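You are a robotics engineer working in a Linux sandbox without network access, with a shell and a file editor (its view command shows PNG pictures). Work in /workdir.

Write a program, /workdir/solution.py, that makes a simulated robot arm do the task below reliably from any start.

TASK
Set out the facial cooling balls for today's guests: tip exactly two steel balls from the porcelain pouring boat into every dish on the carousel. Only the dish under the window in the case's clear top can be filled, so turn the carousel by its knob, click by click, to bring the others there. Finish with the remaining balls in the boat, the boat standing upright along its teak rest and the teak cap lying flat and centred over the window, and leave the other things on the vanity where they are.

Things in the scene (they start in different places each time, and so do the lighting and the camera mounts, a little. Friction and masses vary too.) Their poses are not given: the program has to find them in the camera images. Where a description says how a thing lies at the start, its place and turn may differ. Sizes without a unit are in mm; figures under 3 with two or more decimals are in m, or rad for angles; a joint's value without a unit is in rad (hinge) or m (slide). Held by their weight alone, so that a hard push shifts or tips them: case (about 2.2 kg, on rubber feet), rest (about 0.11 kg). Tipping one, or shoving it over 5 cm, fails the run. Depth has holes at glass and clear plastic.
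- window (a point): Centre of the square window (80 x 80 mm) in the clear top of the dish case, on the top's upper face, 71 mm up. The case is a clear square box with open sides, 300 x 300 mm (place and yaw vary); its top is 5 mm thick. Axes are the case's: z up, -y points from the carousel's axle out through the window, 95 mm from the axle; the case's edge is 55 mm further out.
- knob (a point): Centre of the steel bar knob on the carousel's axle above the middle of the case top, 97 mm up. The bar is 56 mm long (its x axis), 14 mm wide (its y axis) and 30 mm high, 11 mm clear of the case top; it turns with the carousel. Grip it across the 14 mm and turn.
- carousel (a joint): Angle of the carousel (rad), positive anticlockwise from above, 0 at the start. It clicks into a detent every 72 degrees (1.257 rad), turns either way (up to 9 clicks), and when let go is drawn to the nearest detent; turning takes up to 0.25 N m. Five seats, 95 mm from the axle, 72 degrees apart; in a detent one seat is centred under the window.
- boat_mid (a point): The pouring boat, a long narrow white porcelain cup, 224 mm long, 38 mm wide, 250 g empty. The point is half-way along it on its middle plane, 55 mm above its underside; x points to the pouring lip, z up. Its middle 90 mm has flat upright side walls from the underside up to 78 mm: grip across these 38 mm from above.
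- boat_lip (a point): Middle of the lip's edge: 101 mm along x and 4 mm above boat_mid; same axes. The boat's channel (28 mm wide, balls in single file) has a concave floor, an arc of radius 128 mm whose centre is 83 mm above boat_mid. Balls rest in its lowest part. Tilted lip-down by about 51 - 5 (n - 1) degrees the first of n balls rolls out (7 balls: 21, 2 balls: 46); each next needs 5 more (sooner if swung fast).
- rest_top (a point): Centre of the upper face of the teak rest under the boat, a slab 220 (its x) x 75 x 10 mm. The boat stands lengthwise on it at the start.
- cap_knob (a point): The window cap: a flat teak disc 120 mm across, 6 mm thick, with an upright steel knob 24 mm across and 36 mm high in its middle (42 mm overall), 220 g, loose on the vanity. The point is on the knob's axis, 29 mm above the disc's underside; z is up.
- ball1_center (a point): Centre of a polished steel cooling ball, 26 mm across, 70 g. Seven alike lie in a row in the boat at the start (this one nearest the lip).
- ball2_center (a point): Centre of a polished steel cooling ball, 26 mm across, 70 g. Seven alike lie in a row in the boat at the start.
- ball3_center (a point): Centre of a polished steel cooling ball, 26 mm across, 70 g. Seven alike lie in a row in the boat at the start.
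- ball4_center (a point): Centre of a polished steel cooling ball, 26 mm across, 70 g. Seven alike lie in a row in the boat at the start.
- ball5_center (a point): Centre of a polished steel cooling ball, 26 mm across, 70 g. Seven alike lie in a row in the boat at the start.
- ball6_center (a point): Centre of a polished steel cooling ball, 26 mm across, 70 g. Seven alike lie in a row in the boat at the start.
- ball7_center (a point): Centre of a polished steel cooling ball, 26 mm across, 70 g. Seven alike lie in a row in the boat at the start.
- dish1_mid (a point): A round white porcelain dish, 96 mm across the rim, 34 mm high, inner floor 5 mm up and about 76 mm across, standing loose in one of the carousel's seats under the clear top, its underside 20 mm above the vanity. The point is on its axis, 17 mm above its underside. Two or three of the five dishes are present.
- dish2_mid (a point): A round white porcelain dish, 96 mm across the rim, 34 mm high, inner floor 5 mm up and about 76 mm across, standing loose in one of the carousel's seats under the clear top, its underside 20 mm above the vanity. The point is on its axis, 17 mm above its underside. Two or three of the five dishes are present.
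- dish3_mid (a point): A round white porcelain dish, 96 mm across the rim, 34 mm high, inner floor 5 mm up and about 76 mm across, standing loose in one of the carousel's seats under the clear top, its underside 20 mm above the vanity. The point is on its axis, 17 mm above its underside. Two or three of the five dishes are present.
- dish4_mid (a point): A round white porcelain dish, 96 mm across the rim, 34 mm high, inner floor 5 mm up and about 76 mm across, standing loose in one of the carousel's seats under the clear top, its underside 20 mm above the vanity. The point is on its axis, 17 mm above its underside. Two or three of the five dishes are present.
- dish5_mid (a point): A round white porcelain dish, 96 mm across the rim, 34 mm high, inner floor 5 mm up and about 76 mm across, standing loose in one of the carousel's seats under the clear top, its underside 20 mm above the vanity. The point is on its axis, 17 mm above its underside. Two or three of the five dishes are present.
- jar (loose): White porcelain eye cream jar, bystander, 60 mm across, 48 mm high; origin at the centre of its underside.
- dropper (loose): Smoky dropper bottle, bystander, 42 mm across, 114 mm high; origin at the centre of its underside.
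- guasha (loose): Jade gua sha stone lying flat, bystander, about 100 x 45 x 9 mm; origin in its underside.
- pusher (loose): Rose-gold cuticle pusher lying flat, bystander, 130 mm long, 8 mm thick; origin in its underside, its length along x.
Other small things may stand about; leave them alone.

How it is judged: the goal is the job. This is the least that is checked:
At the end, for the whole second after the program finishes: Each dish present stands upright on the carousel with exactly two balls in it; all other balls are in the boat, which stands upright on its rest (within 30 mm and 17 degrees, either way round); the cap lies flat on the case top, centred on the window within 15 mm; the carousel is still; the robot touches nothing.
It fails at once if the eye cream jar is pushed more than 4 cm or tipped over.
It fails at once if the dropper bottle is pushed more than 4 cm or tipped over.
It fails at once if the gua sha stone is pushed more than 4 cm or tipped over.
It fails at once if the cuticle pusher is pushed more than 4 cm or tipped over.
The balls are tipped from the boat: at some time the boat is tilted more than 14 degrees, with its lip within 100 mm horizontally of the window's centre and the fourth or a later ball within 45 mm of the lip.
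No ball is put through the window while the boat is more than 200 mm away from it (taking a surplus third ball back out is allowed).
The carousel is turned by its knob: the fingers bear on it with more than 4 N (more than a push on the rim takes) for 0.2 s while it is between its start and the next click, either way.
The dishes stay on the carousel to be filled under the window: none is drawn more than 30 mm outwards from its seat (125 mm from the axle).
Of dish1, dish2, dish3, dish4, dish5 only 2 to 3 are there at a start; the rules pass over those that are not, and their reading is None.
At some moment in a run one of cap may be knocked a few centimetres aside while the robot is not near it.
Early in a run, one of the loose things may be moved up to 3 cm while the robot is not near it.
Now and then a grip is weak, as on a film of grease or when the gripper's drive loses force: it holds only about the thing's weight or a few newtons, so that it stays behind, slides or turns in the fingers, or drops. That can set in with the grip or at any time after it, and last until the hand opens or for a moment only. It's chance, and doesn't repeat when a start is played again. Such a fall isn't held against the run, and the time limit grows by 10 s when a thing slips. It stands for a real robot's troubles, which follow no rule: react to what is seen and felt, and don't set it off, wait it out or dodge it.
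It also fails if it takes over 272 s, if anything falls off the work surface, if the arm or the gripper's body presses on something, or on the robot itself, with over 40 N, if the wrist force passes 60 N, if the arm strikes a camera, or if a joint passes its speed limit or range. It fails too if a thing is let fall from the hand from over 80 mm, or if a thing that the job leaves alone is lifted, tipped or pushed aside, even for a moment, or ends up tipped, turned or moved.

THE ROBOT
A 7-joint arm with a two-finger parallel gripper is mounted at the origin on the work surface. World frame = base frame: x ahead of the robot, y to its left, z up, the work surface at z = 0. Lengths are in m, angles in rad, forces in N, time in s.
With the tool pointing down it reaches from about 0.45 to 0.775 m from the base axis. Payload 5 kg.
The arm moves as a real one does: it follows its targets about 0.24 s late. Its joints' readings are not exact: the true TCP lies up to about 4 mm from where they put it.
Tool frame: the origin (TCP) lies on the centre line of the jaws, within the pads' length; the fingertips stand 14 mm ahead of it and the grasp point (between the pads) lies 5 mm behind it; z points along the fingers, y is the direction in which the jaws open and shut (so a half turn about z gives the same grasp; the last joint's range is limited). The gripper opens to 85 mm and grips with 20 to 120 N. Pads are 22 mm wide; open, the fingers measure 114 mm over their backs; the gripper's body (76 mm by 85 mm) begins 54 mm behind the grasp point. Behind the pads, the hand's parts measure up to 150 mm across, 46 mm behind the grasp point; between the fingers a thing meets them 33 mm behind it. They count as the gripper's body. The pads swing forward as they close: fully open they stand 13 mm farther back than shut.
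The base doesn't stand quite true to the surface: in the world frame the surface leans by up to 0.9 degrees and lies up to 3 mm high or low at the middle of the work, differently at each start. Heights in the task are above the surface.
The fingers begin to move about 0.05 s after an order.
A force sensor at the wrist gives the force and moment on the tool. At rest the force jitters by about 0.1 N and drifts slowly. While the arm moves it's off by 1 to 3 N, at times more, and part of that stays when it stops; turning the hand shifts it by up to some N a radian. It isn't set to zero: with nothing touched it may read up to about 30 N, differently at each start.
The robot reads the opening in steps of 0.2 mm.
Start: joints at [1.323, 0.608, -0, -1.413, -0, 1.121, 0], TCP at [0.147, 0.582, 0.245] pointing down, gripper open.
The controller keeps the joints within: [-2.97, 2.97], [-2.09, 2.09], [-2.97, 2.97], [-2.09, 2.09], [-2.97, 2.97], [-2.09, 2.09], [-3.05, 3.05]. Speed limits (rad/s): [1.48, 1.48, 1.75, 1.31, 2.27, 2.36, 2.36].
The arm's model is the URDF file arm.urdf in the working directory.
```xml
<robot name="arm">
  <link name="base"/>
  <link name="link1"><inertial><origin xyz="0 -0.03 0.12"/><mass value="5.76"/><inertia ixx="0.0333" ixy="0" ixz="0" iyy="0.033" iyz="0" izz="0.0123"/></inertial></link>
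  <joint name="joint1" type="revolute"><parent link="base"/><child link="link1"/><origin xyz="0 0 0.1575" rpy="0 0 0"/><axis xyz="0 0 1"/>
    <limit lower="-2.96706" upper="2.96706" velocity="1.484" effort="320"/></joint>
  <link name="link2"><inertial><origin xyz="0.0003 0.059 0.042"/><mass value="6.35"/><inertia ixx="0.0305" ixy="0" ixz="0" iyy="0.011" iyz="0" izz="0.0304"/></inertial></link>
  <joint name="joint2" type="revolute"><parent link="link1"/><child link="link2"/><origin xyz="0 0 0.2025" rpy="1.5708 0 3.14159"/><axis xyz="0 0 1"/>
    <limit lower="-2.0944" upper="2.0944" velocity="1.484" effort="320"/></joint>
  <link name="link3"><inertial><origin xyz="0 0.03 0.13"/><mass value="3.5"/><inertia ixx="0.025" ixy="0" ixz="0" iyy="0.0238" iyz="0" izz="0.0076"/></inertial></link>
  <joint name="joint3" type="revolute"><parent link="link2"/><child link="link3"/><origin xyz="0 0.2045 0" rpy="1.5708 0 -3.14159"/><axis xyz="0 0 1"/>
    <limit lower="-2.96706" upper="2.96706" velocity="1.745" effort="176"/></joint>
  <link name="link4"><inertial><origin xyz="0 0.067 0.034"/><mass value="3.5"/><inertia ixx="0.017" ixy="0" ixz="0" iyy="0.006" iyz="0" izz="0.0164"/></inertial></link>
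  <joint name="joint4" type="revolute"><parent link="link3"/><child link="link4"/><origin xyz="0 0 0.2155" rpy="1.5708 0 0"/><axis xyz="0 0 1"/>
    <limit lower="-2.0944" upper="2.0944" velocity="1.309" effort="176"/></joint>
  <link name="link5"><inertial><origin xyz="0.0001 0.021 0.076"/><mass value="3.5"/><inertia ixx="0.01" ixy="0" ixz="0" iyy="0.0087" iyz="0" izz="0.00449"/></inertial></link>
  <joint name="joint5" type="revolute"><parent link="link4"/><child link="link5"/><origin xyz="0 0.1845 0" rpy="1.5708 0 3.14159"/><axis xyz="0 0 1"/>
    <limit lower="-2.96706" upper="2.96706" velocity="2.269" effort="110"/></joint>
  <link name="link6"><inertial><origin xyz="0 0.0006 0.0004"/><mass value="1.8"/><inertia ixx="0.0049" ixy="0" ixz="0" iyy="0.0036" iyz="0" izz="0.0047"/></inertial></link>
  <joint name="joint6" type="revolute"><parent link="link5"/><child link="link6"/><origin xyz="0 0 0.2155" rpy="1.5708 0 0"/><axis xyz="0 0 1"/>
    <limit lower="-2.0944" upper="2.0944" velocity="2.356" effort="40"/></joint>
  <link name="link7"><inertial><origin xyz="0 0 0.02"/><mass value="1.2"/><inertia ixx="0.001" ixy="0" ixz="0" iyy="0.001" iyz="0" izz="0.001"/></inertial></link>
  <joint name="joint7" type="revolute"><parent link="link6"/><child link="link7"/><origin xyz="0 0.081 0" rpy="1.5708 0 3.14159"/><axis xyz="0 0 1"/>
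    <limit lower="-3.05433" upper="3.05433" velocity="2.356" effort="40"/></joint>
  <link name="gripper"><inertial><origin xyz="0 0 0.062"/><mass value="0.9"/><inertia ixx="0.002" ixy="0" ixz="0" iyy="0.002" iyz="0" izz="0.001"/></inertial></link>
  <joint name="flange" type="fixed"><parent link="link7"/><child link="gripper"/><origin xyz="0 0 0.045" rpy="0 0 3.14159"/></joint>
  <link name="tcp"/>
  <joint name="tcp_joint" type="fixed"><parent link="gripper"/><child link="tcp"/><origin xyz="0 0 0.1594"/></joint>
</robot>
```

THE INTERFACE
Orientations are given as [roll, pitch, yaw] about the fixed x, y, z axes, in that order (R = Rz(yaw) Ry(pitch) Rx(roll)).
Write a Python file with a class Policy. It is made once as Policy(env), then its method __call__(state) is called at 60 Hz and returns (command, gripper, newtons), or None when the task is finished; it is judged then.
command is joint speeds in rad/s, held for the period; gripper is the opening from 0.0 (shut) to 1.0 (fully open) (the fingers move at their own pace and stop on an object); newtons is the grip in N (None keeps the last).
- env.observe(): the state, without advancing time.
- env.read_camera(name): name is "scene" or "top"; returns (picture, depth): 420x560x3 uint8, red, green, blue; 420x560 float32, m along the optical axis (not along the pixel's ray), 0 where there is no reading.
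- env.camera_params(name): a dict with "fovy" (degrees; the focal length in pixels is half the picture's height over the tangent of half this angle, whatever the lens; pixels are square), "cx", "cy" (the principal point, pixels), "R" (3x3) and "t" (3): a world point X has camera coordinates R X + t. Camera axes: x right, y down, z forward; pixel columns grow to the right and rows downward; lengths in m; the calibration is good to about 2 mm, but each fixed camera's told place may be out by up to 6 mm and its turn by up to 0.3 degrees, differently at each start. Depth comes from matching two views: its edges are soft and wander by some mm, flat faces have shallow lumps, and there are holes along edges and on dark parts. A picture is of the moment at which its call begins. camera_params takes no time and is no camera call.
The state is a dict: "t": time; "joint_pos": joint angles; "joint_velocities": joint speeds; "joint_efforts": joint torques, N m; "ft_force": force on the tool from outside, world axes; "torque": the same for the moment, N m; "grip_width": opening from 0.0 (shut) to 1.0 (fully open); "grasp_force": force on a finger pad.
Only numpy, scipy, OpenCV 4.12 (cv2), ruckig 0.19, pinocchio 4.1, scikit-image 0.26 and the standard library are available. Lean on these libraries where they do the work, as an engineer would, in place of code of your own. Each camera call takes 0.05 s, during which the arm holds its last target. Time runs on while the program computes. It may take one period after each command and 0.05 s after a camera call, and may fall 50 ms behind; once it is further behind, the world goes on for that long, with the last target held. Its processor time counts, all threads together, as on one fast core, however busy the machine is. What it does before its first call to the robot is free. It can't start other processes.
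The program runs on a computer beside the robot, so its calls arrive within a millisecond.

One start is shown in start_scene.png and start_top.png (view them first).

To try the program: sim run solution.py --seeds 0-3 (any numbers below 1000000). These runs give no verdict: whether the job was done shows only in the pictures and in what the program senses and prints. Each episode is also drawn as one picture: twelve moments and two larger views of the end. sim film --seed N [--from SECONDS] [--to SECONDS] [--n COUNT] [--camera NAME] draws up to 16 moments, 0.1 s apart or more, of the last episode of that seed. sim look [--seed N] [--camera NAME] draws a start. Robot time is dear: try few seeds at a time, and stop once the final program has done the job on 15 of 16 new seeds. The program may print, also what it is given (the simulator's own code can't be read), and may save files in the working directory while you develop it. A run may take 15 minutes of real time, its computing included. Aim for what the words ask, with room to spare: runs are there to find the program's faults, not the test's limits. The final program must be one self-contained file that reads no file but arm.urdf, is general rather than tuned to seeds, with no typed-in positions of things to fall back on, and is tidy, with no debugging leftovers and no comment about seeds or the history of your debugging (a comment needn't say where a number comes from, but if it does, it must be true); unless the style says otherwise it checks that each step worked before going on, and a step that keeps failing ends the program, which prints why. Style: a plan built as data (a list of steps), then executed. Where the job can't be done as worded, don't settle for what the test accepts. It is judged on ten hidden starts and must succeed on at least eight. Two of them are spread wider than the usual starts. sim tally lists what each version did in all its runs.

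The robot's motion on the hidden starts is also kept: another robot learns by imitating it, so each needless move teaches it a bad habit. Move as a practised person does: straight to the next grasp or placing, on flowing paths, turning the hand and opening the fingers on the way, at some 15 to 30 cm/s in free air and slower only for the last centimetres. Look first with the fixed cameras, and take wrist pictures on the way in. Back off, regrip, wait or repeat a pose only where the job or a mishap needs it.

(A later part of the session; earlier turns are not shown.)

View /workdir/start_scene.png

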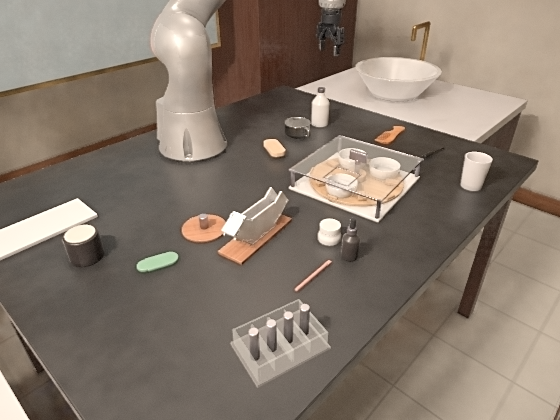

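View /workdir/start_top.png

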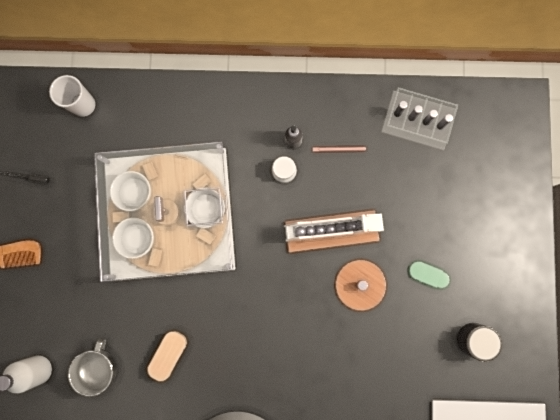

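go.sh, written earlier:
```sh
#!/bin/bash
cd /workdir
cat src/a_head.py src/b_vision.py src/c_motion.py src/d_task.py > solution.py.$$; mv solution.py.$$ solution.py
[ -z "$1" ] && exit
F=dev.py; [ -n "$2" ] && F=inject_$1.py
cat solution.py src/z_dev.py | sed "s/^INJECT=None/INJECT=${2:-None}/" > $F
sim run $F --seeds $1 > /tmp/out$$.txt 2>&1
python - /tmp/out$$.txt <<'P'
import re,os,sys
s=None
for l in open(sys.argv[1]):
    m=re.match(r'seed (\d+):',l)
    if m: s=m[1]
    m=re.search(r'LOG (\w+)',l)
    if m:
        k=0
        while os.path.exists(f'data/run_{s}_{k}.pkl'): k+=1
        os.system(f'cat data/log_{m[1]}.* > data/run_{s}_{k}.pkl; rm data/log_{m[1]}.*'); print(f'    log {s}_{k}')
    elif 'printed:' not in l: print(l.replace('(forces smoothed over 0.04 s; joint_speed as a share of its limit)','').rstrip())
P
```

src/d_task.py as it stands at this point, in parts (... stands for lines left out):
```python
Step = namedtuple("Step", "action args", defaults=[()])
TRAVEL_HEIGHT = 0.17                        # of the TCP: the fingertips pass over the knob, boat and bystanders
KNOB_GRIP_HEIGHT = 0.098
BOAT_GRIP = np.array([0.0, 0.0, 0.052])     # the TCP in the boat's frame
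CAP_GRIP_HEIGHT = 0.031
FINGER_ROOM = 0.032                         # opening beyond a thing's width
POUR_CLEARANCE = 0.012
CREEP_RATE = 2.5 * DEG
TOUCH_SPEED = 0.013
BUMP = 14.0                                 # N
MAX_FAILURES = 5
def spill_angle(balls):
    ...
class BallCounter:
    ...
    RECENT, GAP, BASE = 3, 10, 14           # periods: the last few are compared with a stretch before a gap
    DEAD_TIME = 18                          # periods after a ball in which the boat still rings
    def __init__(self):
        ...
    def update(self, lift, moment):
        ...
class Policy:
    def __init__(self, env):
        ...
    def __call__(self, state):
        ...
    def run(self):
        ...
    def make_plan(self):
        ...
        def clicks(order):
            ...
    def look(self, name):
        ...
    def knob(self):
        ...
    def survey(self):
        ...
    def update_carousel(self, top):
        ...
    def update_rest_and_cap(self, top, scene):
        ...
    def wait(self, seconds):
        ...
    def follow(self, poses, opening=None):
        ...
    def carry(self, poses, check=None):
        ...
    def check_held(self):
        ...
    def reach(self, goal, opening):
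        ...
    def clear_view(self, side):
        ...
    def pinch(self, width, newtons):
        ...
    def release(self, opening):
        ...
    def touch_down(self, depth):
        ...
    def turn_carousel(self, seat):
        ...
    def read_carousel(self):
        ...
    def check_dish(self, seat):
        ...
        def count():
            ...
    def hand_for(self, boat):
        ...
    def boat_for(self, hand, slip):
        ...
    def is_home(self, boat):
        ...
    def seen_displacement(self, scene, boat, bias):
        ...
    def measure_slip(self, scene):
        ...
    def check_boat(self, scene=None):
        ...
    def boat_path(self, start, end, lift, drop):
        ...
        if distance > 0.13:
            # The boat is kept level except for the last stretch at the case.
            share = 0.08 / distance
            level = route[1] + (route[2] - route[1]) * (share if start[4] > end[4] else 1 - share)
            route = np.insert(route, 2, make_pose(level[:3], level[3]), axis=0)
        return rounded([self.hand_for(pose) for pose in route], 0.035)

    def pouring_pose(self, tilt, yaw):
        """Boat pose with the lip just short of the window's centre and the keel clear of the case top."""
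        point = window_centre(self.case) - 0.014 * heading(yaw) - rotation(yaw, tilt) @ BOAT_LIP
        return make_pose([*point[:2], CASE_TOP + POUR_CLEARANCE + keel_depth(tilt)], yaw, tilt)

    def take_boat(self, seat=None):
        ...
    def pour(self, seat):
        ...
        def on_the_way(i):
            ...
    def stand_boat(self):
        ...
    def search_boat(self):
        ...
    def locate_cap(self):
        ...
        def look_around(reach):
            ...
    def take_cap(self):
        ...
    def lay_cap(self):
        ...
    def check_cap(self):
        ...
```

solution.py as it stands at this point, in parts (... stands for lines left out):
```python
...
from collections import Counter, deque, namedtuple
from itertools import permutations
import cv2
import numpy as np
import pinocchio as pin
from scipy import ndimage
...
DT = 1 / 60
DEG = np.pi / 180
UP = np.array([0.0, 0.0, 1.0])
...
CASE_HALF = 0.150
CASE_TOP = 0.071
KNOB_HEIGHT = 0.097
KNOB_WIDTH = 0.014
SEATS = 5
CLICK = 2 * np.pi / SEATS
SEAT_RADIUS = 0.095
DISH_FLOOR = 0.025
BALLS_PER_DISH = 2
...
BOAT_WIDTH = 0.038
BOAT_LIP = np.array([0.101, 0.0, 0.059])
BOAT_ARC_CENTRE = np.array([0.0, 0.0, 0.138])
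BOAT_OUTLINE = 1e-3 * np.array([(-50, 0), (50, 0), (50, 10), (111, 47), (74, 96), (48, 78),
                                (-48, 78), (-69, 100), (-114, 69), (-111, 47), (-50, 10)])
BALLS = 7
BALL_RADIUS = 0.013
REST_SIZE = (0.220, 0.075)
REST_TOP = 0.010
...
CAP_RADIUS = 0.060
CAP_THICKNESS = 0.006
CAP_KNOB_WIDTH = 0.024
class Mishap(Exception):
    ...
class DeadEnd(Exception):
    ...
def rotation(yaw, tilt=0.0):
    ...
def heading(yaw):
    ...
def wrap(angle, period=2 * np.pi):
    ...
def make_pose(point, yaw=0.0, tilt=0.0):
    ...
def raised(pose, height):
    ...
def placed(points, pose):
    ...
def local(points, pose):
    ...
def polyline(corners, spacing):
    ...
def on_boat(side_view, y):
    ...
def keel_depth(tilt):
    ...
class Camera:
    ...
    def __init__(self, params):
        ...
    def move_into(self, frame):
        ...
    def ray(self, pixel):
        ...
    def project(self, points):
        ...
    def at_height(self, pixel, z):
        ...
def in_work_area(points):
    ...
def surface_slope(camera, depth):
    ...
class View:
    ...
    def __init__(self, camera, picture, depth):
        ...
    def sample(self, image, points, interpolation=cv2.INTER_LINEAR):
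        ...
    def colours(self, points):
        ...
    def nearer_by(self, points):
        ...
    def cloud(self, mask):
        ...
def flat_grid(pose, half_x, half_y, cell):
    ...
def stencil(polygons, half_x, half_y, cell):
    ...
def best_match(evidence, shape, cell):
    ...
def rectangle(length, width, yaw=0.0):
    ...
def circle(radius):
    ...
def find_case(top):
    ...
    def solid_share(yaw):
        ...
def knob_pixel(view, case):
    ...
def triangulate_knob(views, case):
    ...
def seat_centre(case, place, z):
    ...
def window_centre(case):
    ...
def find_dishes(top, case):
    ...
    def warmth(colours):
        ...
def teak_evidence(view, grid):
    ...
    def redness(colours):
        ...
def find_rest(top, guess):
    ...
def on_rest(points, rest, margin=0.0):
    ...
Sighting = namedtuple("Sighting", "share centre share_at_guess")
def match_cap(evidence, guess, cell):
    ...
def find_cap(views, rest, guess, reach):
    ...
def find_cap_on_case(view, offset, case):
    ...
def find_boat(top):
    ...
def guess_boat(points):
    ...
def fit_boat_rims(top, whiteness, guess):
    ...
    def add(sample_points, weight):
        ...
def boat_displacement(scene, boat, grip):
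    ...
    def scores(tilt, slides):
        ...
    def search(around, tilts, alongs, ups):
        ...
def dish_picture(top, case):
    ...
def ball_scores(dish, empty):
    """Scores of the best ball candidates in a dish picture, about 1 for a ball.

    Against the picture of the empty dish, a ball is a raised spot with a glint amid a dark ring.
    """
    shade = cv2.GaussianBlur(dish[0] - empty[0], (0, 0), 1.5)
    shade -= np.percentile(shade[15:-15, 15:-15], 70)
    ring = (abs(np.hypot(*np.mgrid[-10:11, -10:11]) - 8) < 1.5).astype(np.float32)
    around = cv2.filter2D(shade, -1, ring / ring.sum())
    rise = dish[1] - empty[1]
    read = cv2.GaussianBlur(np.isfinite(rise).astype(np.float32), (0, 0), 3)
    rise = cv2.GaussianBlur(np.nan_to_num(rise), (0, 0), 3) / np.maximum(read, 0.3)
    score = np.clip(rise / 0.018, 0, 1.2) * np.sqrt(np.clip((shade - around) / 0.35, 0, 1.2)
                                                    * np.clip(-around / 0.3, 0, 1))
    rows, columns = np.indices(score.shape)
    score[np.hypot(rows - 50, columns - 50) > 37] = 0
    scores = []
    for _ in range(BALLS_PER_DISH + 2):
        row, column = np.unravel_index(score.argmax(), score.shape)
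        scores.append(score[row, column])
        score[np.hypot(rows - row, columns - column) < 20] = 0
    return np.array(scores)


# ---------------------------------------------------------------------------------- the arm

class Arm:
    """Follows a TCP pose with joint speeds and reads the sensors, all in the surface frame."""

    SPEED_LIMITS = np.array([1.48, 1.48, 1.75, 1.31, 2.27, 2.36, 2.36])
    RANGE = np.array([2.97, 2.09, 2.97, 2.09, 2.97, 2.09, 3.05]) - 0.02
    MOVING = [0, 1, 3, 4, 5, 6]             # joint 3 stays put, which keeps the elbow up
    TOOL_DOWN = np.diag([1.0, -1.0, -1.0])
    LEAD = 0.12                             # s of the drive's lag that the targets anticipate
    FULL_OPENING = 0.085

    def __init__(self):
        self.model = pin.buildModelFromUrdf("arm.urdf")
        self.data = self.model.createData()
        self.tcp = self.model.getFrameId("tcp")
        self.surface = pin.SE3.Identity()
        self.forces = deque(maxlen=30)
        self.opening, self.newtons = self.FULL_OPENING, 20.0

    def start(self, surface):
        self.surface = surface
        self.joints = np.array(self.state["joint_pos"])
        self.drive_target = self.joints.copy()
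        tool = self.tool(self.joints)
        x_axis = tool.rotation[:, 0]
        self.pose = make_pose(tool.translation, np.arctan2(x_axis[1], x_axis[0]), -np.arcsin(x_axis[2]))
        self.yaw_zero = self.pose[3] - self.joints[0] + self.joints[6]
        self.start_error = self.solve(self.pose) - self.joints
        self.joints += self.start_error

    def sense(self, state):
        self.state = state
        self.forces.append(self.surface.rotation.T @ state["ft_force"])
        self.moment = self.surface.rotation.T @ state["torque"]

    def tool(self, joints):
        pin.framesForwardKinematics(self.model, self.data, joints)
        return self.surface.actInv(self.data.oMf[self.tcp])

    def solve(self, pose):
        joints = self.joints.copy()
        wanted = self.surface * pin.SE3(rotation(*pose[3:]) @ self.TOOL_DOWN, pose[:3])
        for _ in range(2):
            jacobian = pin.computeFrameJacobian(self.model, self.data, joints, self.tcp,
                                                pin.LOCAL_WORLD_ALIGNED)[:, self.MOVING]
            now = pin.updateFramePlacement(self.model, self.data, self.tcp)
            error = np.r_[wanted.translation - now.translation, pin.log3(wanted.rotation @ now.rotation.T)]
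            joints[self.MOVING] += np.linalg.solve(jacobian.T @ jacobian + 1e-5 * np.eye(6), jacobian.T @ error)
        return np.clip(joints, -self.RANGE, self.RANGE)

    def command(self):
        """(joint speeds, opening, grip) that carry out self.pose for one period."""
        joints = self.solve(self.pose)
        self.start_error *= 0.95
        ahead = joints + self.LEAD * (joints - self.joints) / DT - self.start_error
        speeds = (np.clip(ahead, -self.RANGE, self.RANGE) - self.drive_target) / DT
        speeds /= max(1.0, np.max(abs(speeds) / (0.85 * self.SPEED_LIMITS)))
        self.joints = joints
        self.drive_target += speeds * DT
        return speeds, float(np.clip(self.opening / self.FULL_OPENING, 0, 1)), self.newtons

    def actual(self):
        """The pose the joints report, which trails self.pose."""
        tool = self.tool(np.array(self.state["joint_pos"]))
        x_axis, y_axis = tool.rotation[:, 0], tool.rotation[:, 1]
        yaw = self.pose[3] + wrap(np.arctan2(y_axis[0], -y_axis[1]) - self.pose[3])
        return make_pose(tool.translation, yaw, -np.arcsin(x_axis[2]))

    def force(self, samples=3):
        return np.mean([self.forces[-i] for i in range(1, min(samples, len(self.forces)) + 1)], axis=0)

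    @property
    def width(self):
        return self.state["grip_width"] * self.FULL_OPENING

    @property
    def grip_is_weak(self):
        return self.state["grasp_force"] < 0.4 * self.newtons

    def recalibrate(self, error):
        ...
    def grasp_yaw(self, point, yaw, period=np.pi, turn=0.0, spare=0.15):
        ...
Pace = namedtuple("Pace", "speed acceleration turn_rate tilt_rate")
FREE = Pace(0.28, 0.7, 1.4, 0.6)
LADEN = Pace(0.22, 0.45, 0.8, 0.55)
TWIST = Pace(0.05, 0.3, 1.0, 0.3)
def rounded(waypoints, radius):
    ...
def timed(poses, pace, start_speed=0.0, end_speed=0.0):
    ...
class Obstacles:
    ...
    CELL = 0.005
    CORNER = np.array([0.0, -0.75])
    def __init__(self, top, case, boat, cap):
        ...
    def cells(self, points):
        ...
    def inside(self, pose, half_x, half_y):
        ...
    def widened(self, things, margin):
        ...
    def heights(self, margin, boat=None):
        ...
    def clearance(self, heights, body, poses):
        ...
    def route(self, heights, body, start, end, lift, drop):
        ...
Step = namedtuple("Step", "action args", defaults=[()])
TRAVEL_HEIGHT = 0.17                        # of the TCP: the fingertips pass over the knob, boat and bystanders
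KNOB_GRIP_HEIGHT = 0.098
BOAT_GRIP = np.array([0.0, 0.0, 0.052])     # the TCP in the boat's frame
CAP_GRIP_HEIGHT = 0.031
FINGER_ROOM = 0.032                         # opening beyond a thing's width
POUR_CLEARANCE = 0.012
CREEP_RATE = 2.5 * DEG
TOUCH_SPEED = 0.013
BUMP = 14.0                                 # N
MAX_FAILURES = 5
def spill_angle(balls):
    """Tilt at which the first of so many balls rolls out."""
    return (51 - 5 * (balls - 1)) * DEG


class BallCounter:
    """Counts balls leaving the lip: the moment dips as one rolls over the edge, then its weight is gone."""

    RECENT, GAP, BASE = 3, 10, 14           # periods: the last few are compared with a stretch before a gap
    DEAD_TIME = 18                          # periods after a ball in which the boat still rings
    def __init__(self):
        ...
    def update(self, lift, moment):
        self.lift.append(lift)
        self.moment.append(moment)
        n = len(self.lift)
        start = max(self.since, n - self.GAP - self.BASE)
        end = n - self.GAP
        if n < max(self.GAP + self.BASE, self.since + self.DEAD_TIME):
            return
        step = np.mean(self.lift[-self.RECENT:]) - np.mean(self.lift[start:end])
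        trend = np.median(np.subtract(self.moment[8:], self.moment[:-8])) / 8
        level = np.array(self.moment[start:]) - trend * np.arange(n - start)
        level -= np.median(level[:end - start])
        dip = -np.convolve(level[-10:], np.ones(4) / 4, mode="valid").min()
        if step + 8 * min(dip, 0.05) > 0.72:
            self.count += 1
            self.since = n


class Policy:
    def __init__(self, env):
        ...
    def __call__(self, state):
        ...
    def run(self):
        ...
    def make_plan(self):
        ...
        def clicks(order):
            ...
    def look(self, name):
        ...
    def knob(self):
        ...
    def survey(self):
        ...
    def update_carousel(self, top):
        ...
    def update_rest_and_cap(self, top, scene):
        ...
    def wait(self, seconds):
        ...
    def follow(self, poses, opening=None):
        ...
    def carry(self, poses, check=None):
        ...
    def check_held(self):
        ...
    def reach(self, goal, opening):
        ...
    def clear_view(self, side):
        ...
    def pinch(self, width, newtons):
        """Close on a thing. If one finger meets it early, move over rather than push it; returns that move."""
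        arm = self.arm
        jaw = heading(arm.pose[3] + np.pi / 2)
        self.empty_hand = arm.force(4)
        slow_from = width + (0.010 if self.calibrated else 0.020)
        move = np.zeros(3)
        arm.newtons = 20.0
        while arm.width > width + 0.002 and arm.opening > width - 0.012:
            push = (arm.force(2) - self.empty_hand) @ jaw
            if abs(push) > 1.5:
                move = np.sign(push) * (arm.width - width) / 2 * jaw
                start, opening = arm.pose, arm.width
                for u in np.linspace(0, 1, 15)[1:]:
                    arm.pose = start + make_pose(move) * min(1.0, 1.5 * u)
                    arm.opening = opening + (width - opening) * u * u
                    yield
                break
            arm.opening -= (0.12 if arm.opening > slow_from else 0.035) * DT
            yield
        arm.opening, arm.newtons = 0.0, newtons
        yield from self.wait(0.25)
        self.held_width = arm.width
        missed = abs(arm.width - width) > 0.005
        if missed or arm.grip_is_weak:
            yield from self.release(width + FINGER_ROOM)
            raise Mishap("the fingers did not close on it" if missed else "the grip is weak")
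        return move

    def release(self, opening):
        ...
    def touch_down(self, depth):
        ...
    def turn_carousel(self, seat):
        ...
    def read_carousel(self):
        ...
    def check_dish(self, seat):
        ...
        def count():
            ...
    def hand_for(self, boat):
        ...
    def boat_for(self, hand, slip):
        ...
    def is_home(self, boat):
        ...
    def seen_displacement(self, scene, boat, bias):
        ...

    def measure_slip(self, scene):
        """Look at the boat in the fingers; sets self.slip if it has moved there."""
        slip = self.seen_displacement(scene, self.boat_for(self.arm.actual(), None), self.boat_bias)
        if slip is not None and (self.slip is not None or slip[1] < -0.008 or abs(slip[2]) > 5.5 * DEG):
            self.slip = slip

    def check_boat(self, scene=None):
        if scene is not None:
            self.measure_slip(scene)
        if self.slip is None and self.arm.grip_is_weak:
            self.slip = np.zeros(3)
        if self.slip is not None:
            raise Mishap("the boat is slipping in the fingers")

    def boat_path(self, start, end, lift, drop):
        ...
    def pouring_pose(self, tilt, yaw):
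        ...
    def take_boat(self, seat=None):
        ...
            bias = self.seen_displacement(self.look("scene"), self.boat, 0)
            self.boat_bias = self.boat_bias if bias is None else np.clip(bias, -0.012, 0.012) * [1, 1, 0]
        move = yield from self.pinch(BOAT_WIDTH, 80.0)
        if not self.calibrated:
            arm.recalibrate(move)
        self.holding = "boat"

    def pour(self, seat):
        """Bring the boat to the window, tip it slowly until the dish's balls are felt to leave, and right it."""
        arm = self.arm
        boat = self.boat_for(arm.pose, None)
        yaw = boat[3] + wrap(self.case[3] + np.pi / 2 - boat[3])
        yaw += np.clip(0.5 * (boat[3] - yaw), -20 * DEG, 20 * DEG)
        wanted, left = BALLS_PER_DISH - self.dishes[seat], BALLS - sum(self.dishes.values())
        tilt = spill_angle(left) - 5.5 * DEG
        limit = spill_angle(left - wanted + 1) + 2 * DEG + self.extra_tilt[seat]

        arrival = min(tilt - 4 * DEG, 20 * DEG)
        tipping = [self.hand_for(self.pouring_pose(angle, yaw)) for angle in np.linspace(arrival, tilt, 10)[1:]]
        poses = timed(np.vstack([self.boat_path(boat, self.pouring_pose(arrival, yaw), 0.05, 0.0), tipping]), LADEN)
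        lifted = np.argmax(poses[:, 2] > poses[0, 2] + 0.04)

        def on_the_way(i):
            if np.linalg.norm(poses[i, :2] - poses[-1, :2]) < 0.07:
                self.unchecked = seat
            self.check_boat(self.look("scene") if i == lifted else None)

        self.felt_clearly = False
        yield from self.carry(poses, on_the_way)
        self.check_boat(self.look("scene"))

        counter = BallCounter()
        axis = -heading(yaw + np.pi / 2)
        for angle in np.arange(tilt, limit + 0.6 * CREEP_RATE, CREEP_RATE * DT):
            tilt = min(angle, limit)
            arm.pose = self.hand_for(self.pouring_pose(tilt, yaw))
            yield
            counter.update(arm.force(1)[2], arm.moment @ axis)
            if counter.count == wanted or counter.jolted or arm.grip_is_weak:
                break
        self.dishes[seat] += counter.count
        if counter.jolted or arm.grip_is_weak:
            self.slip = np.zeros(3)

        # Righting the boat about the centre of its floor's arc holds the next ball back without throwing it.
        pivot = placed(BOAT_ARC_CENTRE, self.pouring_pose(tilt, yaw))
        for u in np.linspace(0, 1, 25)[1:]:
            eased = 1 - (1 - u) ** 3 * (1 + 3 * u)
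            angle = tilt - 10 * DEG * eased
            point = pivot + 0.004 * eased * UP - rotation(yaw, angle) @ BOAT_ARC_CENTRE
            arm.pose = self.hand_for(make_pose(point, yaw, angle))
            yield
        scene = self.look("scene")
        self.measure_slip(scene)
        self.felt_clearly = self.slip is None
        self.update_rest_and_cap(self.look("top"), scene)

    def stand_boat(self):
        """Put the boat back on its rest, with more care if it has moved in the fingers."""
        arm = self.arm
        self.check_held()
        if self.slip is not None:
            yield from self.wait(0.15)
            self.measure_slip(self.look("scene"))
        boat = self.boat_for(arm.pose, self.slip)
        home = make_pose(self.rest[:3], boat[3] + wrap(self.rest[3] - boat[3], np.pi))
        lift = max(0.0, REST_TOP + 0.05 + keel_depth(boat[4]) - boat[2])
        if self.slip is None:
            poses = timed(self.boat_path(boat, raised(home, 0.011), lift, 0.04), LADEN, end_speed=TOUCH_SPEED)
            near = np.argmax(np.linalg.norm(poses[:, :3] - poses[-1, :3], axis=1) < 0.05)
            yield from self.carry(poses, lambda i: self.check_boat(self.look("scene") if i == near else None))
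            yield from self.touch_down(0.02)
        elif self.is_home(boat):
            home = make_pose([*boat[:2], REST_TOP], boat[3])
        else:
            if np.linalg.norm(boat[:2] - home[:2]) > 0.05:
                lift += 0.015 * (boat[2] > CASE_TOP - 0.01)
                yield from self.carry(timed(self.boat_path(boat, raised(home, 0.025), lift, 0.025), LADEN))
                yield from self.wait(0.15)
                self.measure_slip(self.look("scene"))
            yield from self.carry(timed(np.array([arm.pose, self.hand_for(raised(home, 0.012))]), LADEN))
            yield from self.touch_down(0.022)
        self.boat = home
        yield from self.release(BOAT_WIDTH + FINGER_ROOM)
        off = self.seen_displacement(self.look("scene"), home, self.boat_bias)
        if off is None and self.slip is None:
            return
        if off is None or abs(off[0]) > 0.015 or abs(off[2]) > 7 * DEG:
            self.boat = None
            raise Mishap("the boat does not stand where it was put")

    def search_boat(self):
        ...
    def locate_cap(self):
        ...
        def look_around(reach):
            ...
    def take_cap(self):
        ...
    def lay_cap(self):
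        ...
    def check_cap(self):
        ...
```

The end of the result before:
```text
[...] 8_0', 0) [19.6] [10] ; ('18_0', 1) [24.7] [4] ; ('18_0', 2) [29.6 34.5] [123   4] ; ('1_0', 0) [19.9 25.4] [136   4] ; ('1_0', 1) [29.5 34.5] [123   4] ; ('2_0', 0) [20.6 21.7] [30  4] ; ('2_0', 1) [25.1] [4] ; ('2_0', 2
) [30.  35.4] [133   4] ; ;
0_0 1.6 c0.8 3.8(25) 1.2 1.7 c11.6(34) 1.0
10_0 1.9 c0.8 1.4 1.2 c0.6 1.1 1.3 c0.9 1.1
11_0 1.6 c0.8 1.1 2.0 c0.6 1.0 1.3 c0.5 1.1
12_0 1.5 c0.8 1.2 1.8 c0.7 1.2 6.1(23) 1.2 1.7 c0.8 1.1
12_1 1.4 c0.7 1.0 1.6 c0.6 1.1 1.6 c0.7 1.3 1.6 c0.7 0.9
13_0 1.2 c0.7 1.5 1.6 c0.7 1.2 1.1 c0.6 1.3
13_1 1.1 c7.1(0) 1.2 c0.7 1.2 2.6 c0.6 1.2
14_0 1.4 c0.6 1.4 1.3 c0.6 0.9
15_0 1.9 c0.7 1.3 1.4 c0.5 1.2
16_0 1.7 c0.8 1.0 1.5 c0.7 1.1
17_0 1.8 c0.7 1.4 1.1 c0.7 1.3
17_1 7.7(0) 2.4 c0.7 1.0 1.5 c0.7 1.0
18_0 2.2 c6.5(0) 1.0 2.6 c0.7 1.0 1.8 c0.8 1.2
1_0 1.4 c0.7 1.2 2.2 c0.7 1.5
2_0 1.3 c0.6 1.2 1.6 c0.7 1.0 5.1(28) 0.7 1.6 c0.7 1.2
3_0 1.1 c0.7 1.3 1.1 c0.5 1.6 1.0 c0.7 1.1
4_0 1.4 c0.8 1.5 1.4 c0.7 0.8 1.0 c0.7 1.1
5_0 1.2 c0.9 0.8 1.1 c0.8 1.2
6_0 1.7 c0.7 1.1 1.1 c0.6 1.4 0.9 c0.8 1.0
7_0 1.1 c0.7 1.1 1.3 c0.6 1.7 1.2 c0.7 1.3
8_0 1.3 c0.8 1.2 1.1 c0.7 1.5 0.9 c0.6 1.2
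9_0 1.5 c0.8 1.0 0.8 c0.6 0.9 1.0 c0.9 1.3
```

```bash
cd /workdir; python - <<'E'
exec(open('/tmp/ed.py').read())
d=Ed('d_task.py')
d.rep("        if step + 8 * min(dip, 0.05) > 0.72:","        ringing = self.count > 0 and n < self.since + 2 * self.DEAD_TIME\n        if step + 8 * min(dip, 0.025 if ringing else 0.05) > 0.72:")
d.rep("# periods after a ball in which the boat still rings","# periods after a ball before the next can follow")
d.between("        for angle in np.arange(tilt, limit","        # Righting",'''        for angle in np.arange(tilt, limit + 0.6 * CREEP_RATE, CREEP_RATE * DT):
            tilt = min(angle, limit)
            arm.pose = self.hand_for(self.pouring_pose(tilt, yaw))
            yield
            if arm.grip_is_weak or (angle > first_tilt + 0.5 * DEG and arm.jolt > 1.7):
                self.slip = np.zeros(3)
                break
            counter.update(arm.force(1)[2], arm.moment @ axis)
            if counter.count == wanted:
                break
        self.dishes[seat] += counter.count

''')
d.between("    def pour","    def stand_boat",'''    def pour(self, seat):
        """Bring the boat to the window, tip it slowly until the dish's balls are felt to leave, and right it."""
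        boat = self.boat_for(self.arm.pose, None)
        yaw = boat[3] + wrap(self.case[3] + np.pi / 2 - boat[3])
        yaw += np.clip(0.5 * (boat[3] - yaw), -20 * DEG, 20 * DEG)
        wanted, left = BALLS_PER_DISH - self.dishes[seat], BALLS - sum(self.dishes.values())
        first = spill_angle(left) - 5.5 * DEG
        limit = spill_angle(left - wanted + 1) + 2 * DEG + self.extra_tilt[seat]

        self.felt_clearly = False
        yield from self.bring_boat(seat, boat, first, yaw)
        tilt, balls = yield from self.tip_boat(first, limit, yaw, wanted)
        self.dishes[seat] += balls
        yield from self.right_boat(tilt, yaw, (10 if self.slip is None else 16) * DEG)
        scene = self.look("scene")
        self.measure_slip(scene)
        self.felt_clearly = self.slip is None
        self.update_rest_and_cap(self.look("top"), scene)

    def bring_boat(self, seat, boat, tilt, yaw):
        """Carry the boat to the pouring pose, watching that it stays put in the fingers."""
        arrival = min(tilt - 4 * DEG, 20 * DEG)
        tipping = [self.hand_for(self.pouring_pose(angle, yaw)) for angle in np.linspace(arrival, tilt, 10)[1:]]
        poses = timed(np.vstack([self.boat_path(boat, self.pouring_pose(arrival, yaw), 0.05, 0.0), tipping]), LADEN)
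        lifted = np.argmax(poses[:, 2] > poses[0, 2] + 0.04)

        def on_the_way(i):
            if np.linalg.norm(poses[i, :2] - poses[-1, :2]) < 0.07:
                self.unchecked = seat
            self.check_boat(look=i == lifted, feel=i > lifted)

        yield from self.carry(poses, on_the_way)
        self.check_boat(look=True, feel=True)

    def tip_boat(self, first, limit, yaw, wanted):
        """Creep on until enough balls have left, the limit is reached or the boat slips; returns (tilt, balls)."""
        arm = self.arm
        counter = BallCounter()
        axis = -heading(yaw + np.pi / 2)
        for i, tilt in enumerate(np.pad(np.arange(first, limit, CREEP_RATE * DT), (0, 36), mode="edge")):
            arm.pose = self.hand_for(self.pouring_pose(tilt, yaw))
            yield
            if arm.grip_is_weak or (i > 10 and arm.jolt > 1.7):
                self.slip = np.zeros(3)
                break
            counter.update(arm.force(1)[2], arm.moment @ axis)
            if counter.count == wanted:
                break
        return tilt, counter.count

    def right_boat(self, tilt, yaw, by):
        """Tip back quickly about the centre of the floor's arc, which holds the next ball without throwing it."""
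        pivot = placed(BOAT_ARC_CENTRE, self.pouring_pose(tilt, yaw))
        for u in np.linspace(0, 1, round(0.4 / DT * np.sqrt(by / (10 * DEG))) + 1)[1:]:
            eased = 1 - (1 - u) ** 3 * (1 + 3 * u)
            angle = tilt - by * eased
            point = pivot + 0.025 * by * eased * UP - rotation(yaw, angle) @ BOAT_ARC_CENTRE
            self.arm.pose = self.hand_for(make_pose(point, yaw, angle))
            yield

''')
d.between("    def check_boat","        if self.slip is not None:\n            raise",'''    def check_boat(self, look, feel):
        """Raise a Mishap if the grip is weak, or the boat is seen or felt to move in the fingers."""
        if look:
            self.measure_slip(self.look("scene"))
        if self.slip is None and (self.arm.grip_is_weak or (feel and self.arm.jolt > 3.5)):
            self.slip = np.zeros(3)
''')
d.rep('lambda i: self.check_boat(self.look("scene") if i == near else None))','lambda i: self.check_boat(look=i == near, feel=i > 20))')
d.rep("(0.010 if self.calibrated else 0.020)","(0.010 if self.calibrated else 0.024)")
m=Ed('c_motion.py')
m.rep("< 0.4 * self.newtons","< 0.7 * self.newtons")
m.rep("    @property\n    def grip_is_weak",'''    @property
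    def jolt(self):
        """How sharply the vertical force has just changed."""
        return abs(self.forces[-1][2] - np.median([self.forces[-i][2] for i in range(2, 8)]))

    @property
    def grip_is_weak''')
E
./go.sh; python /tmp/t15.py | tr '|' '\n' | grep -E "'(2_0|5_0|12_0)"
cat > /tmp/dry.py <<'E'
# kinematic dry run over widely spread layouts: ideal plant, perception replaced by the truth
exec(open('/workdir/solution.py').read())
import sys,io,contextlib
class E:
    def camera_params(s,n): return dict(fovy=45,cx=280,cy=210,R=np.eye(3),t=np.zeros(3))
def trial(seed):
    r=np.random.default_rng(seed); U=r.uniform
    class P(Policy):
        def look(s,n): return None
        def survey(s):
            s.case=make_pose([U(.51,.63),U(.15,.27),0],U(-38,38)*DEG); s.dishes={int(k):0 for k in r.choice(5,r.integers(2,4),replace=False)}
            s.boat=make_pose([U(.49,.71),U(-.40,-.13),.01],U(62,118)*DEG); s.rest=s.boat.copy()
            while 1:
                s.cap=np.array([U(.29,.55),U(-.38,-.04),0])
                if np.hypot(*s.cap[:2])>.385 and not on_rest(s.cap,s.rest,.06): break
            class T: height=np.zeros((1,1)); cloud=lambda s,m:np.zeros((0,3))
            s.obstacles=Obstacles(T(),s.case,s.boat,s.cap); s.arm.start(pin.SE3.Identity())
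        def update_carousel(s,t): pass
        def update_rest_and_cap(s,*a): pass
        def seen_displacement(s,*a): return np.zeros(3)
        def pinch(s,w,n): s.held_width=0; s.empty_hand=np.zeros(3); s.arm.newtons=n; yield; return np.zeros(3)
        def check_dish(s,k): s.dishes[k]=2; s.unchecked=None; yield
        def locate_cap(s): yield
        def check_cap(s): s.capped=True; yield
    global find_boat,dish_picture
    find_boat=lambda t:None; dish_picture=lambda *a:None
    p=P(E()); q=np.array([1.323,.608,0,-1.413,0,1.121,0]); tg=q.copy(); hist=[q]*4; y=q.copy(); t=0; vmax=0; err=0; qm=np.zeros(7)
    with contextlib.redirect_stdout(io.StringIO()) as o:
      while 1:
        c=p(dict(t=t,joint_pos=q,ft_force=np.zeros(3),torque=np.zeros(3),grip_width=0. if p.holding is None and 0 else .001,grasp_force=200)); t+=DT
        if c is None: break
        tg=tg+c[0]*DT; hist=hist[1:]+[tg]; y=y+(hist[0]-y)*.122; dq=(y-q)*.214; q=q+dq; vmax=max(vmax,(abs(dq)/DT/Arm.SPEED_LIMITS).max()); qm=np.maximum(qm,abs(q))
        err=max(err,np.linalg.norm(p.arm.tool(p.arm.joints).translation-p.arm.pose[:3]))
    return seed,round(t),round(vmax,2),round(err*1e3,1),qm.round(2),p.boat[[0,1,3]].round(2),p.cap[:2].round(2),round(p.case[3],2),o.getvalue()[:40].strip()
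np.set_printoptions(linewidth=200)
R=[trial(s) for s in range(int(sys.argv[1]),int(sys.argv[2]))]
for x in R:
    if x[2]>.8 or x[3]>1.5 or not x[-1].startswith('Done'): print(*x)
print(np.max([x[4] for x in R],0),max(x[2] for x in R))
E
for k in 0 1 2 3; do python /tmp/dry.py $((k*30)) $((k*30+30)) & done; wait
```

```text
 ('12_0', 0) [21.5 23.9] [61  4] 
 ('12_0', 1) [30.] [4] 
 ('12_0', 2) [35.6] [91] 
 ('5_0', 0) [21.6 23. ] [36  3] 
 ('5_0', 1) [30.4 35.7] [131   4] 
 ('2_0', 0) [20.6] [30] 
 ('2_0', 1) [25.1] [4] 
 ('2_0', 2) [30.  35.4] [133   4] 
Traceback (most recent call last):
  File "/tmp/dry.py", line 36, in <module>
    R=[trial(s) for s in range(int(sys.argv[1]),int(sys.argv[2]))]
       ~~~~~^^^
  File "/tmp/dry.py", line 30, in trial
    c=p(dict(t=t,joint_pos=q,ft_force=np.zeros(3),torque=np.zeros(3),grip_width=0. if p.holding is None and 0 else .001,grasp_force=200)); t+=DT
  File "<string>", line 749, in __call__
  File "<string>", line 757, in run
  File "<string>", line 799, in make_plan
AttributeError: 'P' object has no attribute 'take_boat'. Did you mean: 'stand_boat'?
Traceback (most recent call last):
  File "/tmp/dry.py", line 36, in <module>
    R=[trial(s) for s in range(int(sys.argv[1]),int(sys.argv[2]))]
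       ~~~~~^^^
  File "/tmp/dry.py", line 30, in trial
    c=p(dict(t=t,joint_pos=q,ft_force=np.zeros(3),torque=np.zeros(3),grip_width=0. if p.holding is None and 0 else .001,grasp_force=200)); t+=DT
  File "<string>", line 749, in __call__
  File "<string>", line 757, in run
  File "<string>", line 799, in make_plan
AttributeError: 'P' object has no attribute 'take_boat'. Did you mean: 'stand_boat'?
Traceback (most recent call last):
  File "/tmp/dry.py", line 36, in <module>
    R=[trial(s) for s in range(int(sys.argv[1]),int(sys.argv[2]))]
       ~~~~~^^^
  File "/tmp/dry.py", line 30, in trial
    c=p(dict(t=t,joint_pos=q,ft_force=np.zeros(3),torque=np.zeros(3),grip_width=0. if p.holding is None and 0 else .001,grasp_force=200)); t+=DT
  File "<string>", line 749, in __call__
  File "<string>", line 757, in run
  File "<string>", line 799, in make_plan
AttributeError: 'P' object has no attribute 'take_boat'. Did you mean: 'stand_boat'?
Traceback (most recent call last):
  File "/tmp/dry.py", line 36, in <module>
    R=[trial(s) for s in range(int(sys.argv[1]),int(sys.argv[2]))]
       ~~~~~^^^
  File "/tmp/dry.py", line 30, in trial
    c=p(dict(t=t,joint_pos=q,ft_force=np.zeros(3),torque=np.zeros(3),grip_width=0. if p.holding is None and 0 else .001,grasp_force=200)); t+=DT
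  File "<string>", line 749, in __call__
  File "<string>", line 757, in run
  File "<string>", line 799, in make_plan
AttributeError: 'P' object has no attribute 'take_boat'. Did you mean: 'stand_boat'?
```

```bash
cd /workdir; python - <<'E'
exec(open('/tmp/ed.py').read())
o=open('inject_18.py').read(); blk=o[o.index("    def pouring_pose"):o.index("    def pour(self")]
d=Ed('d_task.py'); d.rep("    def pour(self",blk+"    def pour(self")
E
./go.sh; for k in 0 1 2 3; do python /tmp/dry.py $((k*30)) $((k*30+30)) 2>&1 | tail -20 & done; wait
```

```text
37 84 0.85 0.0 [1.32 1.4  0.   1.79 0.51 1.59 2.82] [ 0.71 -0.38  1.26] [ 0.47 -0.3 ] -0.57 Done after 83.7 s.
40 50 0.84 0.0 [1.32 1.18 0.   1.93 0.73 1.21 2.3 ] [ 0.69 -0.27  1.41] [ 0.45 -0.13] 0.59 Done after 49.6 s.
44 55 0.85 0.0 [1.32 1.25 0.   1.86 0.65 1.27 2.68] [ 0.68 -0.36  1.41] [ 0.47 -0.17] -0.12 Done after 54.5 s.
50 55 0.83 0.0 [1.32 1.16 0.   1.88 0.67 1.24 2.27] [ 0.63 -0.38  1.63] [ 0.39 -0.29] 0.06 Done after 55.4 s.
[1.32 1.4  0.   2.02 0.99 1.64 2.88] 0.85
61 69 0.81 0.0 [1.32 1.13 0.   1.85 0.73 1.41 2.07] [ 0.71 -0.14  1.27] [ 0.47 -0.15] 0.23 Done after 68.9 s.
73 77 0.83 0.0 [1.32 1.24 0.   1.76 0.81 1.27 2.52] [ 0.68 -0.35  1.91] [ 0.48 -0.35] -0.31 Done after 77.3 s.
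77 80 0.83 0.0 [1.32 1.24 0.   1.8  0.65 1.49 1.97] [ 0.67 -0.38  1.45] [ 0.5  -0.12] -0.34 Done after 80.2 s.
[1.32 1.24 0.   2.07 0.95 1.56 2.87] 0.83
92 56 0.85 0.0 [1.32 1.31 0.   1.73 0.57 1.33 1.78] [ 0.68 -0.39  1.08] [ 0.46 -0.37] -0.2 Done after 55.9 s.
113 54 0.85 0.0 [1.32 1.22 0.   1.99 0.53 1.24 1.74] [ 0.71 -0.27  1.25] [ 0.42 -0.17] -0.47 Done after 54.2 s.
[1.32 1.31 0.   2.03 0.88 1.55 2.83] 0.85
0 48 0.82 0.0 [1.32 1.14 0.   2.02 0.58 1.25 2.12] [ 0.69 -0.24  1.8 ] [ 0.43 -0.06] -0.61 Done after 47.7 s.
1 74 0.81 0.0 [1.32 1.15 0.   1.9  0.6  1.5  2.24] [ 0.67 -0.29  1.62] [ 0.43 -0.27] -0.47 Done after 74.3 s.
4 77 0.83 0.0 [1.32 1.21 0.   2.02 0.99 1.24 2.42] [ 0.67 -0.35  1.93] [ 0.43 -0.07] 0.63 Done after 76.9 s.
12 50 0.43 23.1 [1.32 0.85 0.   2.07 0.44 1.35 2.28] [ 0.54 -0.22  1.19] [ 0.32 -0.29] -0.41 Done after 50.0 s.
21 48 0.84 0.0 [1.32 1.23 0.   1.84 0.64 1.3  1.58] [ 0.71 -0.29  1.19] [ 0.54 -0.15] 0.28 Done after 48.4 s.
[1.32 1.23 0.   2.07 0.99 1.56 2.68] 0.84
```

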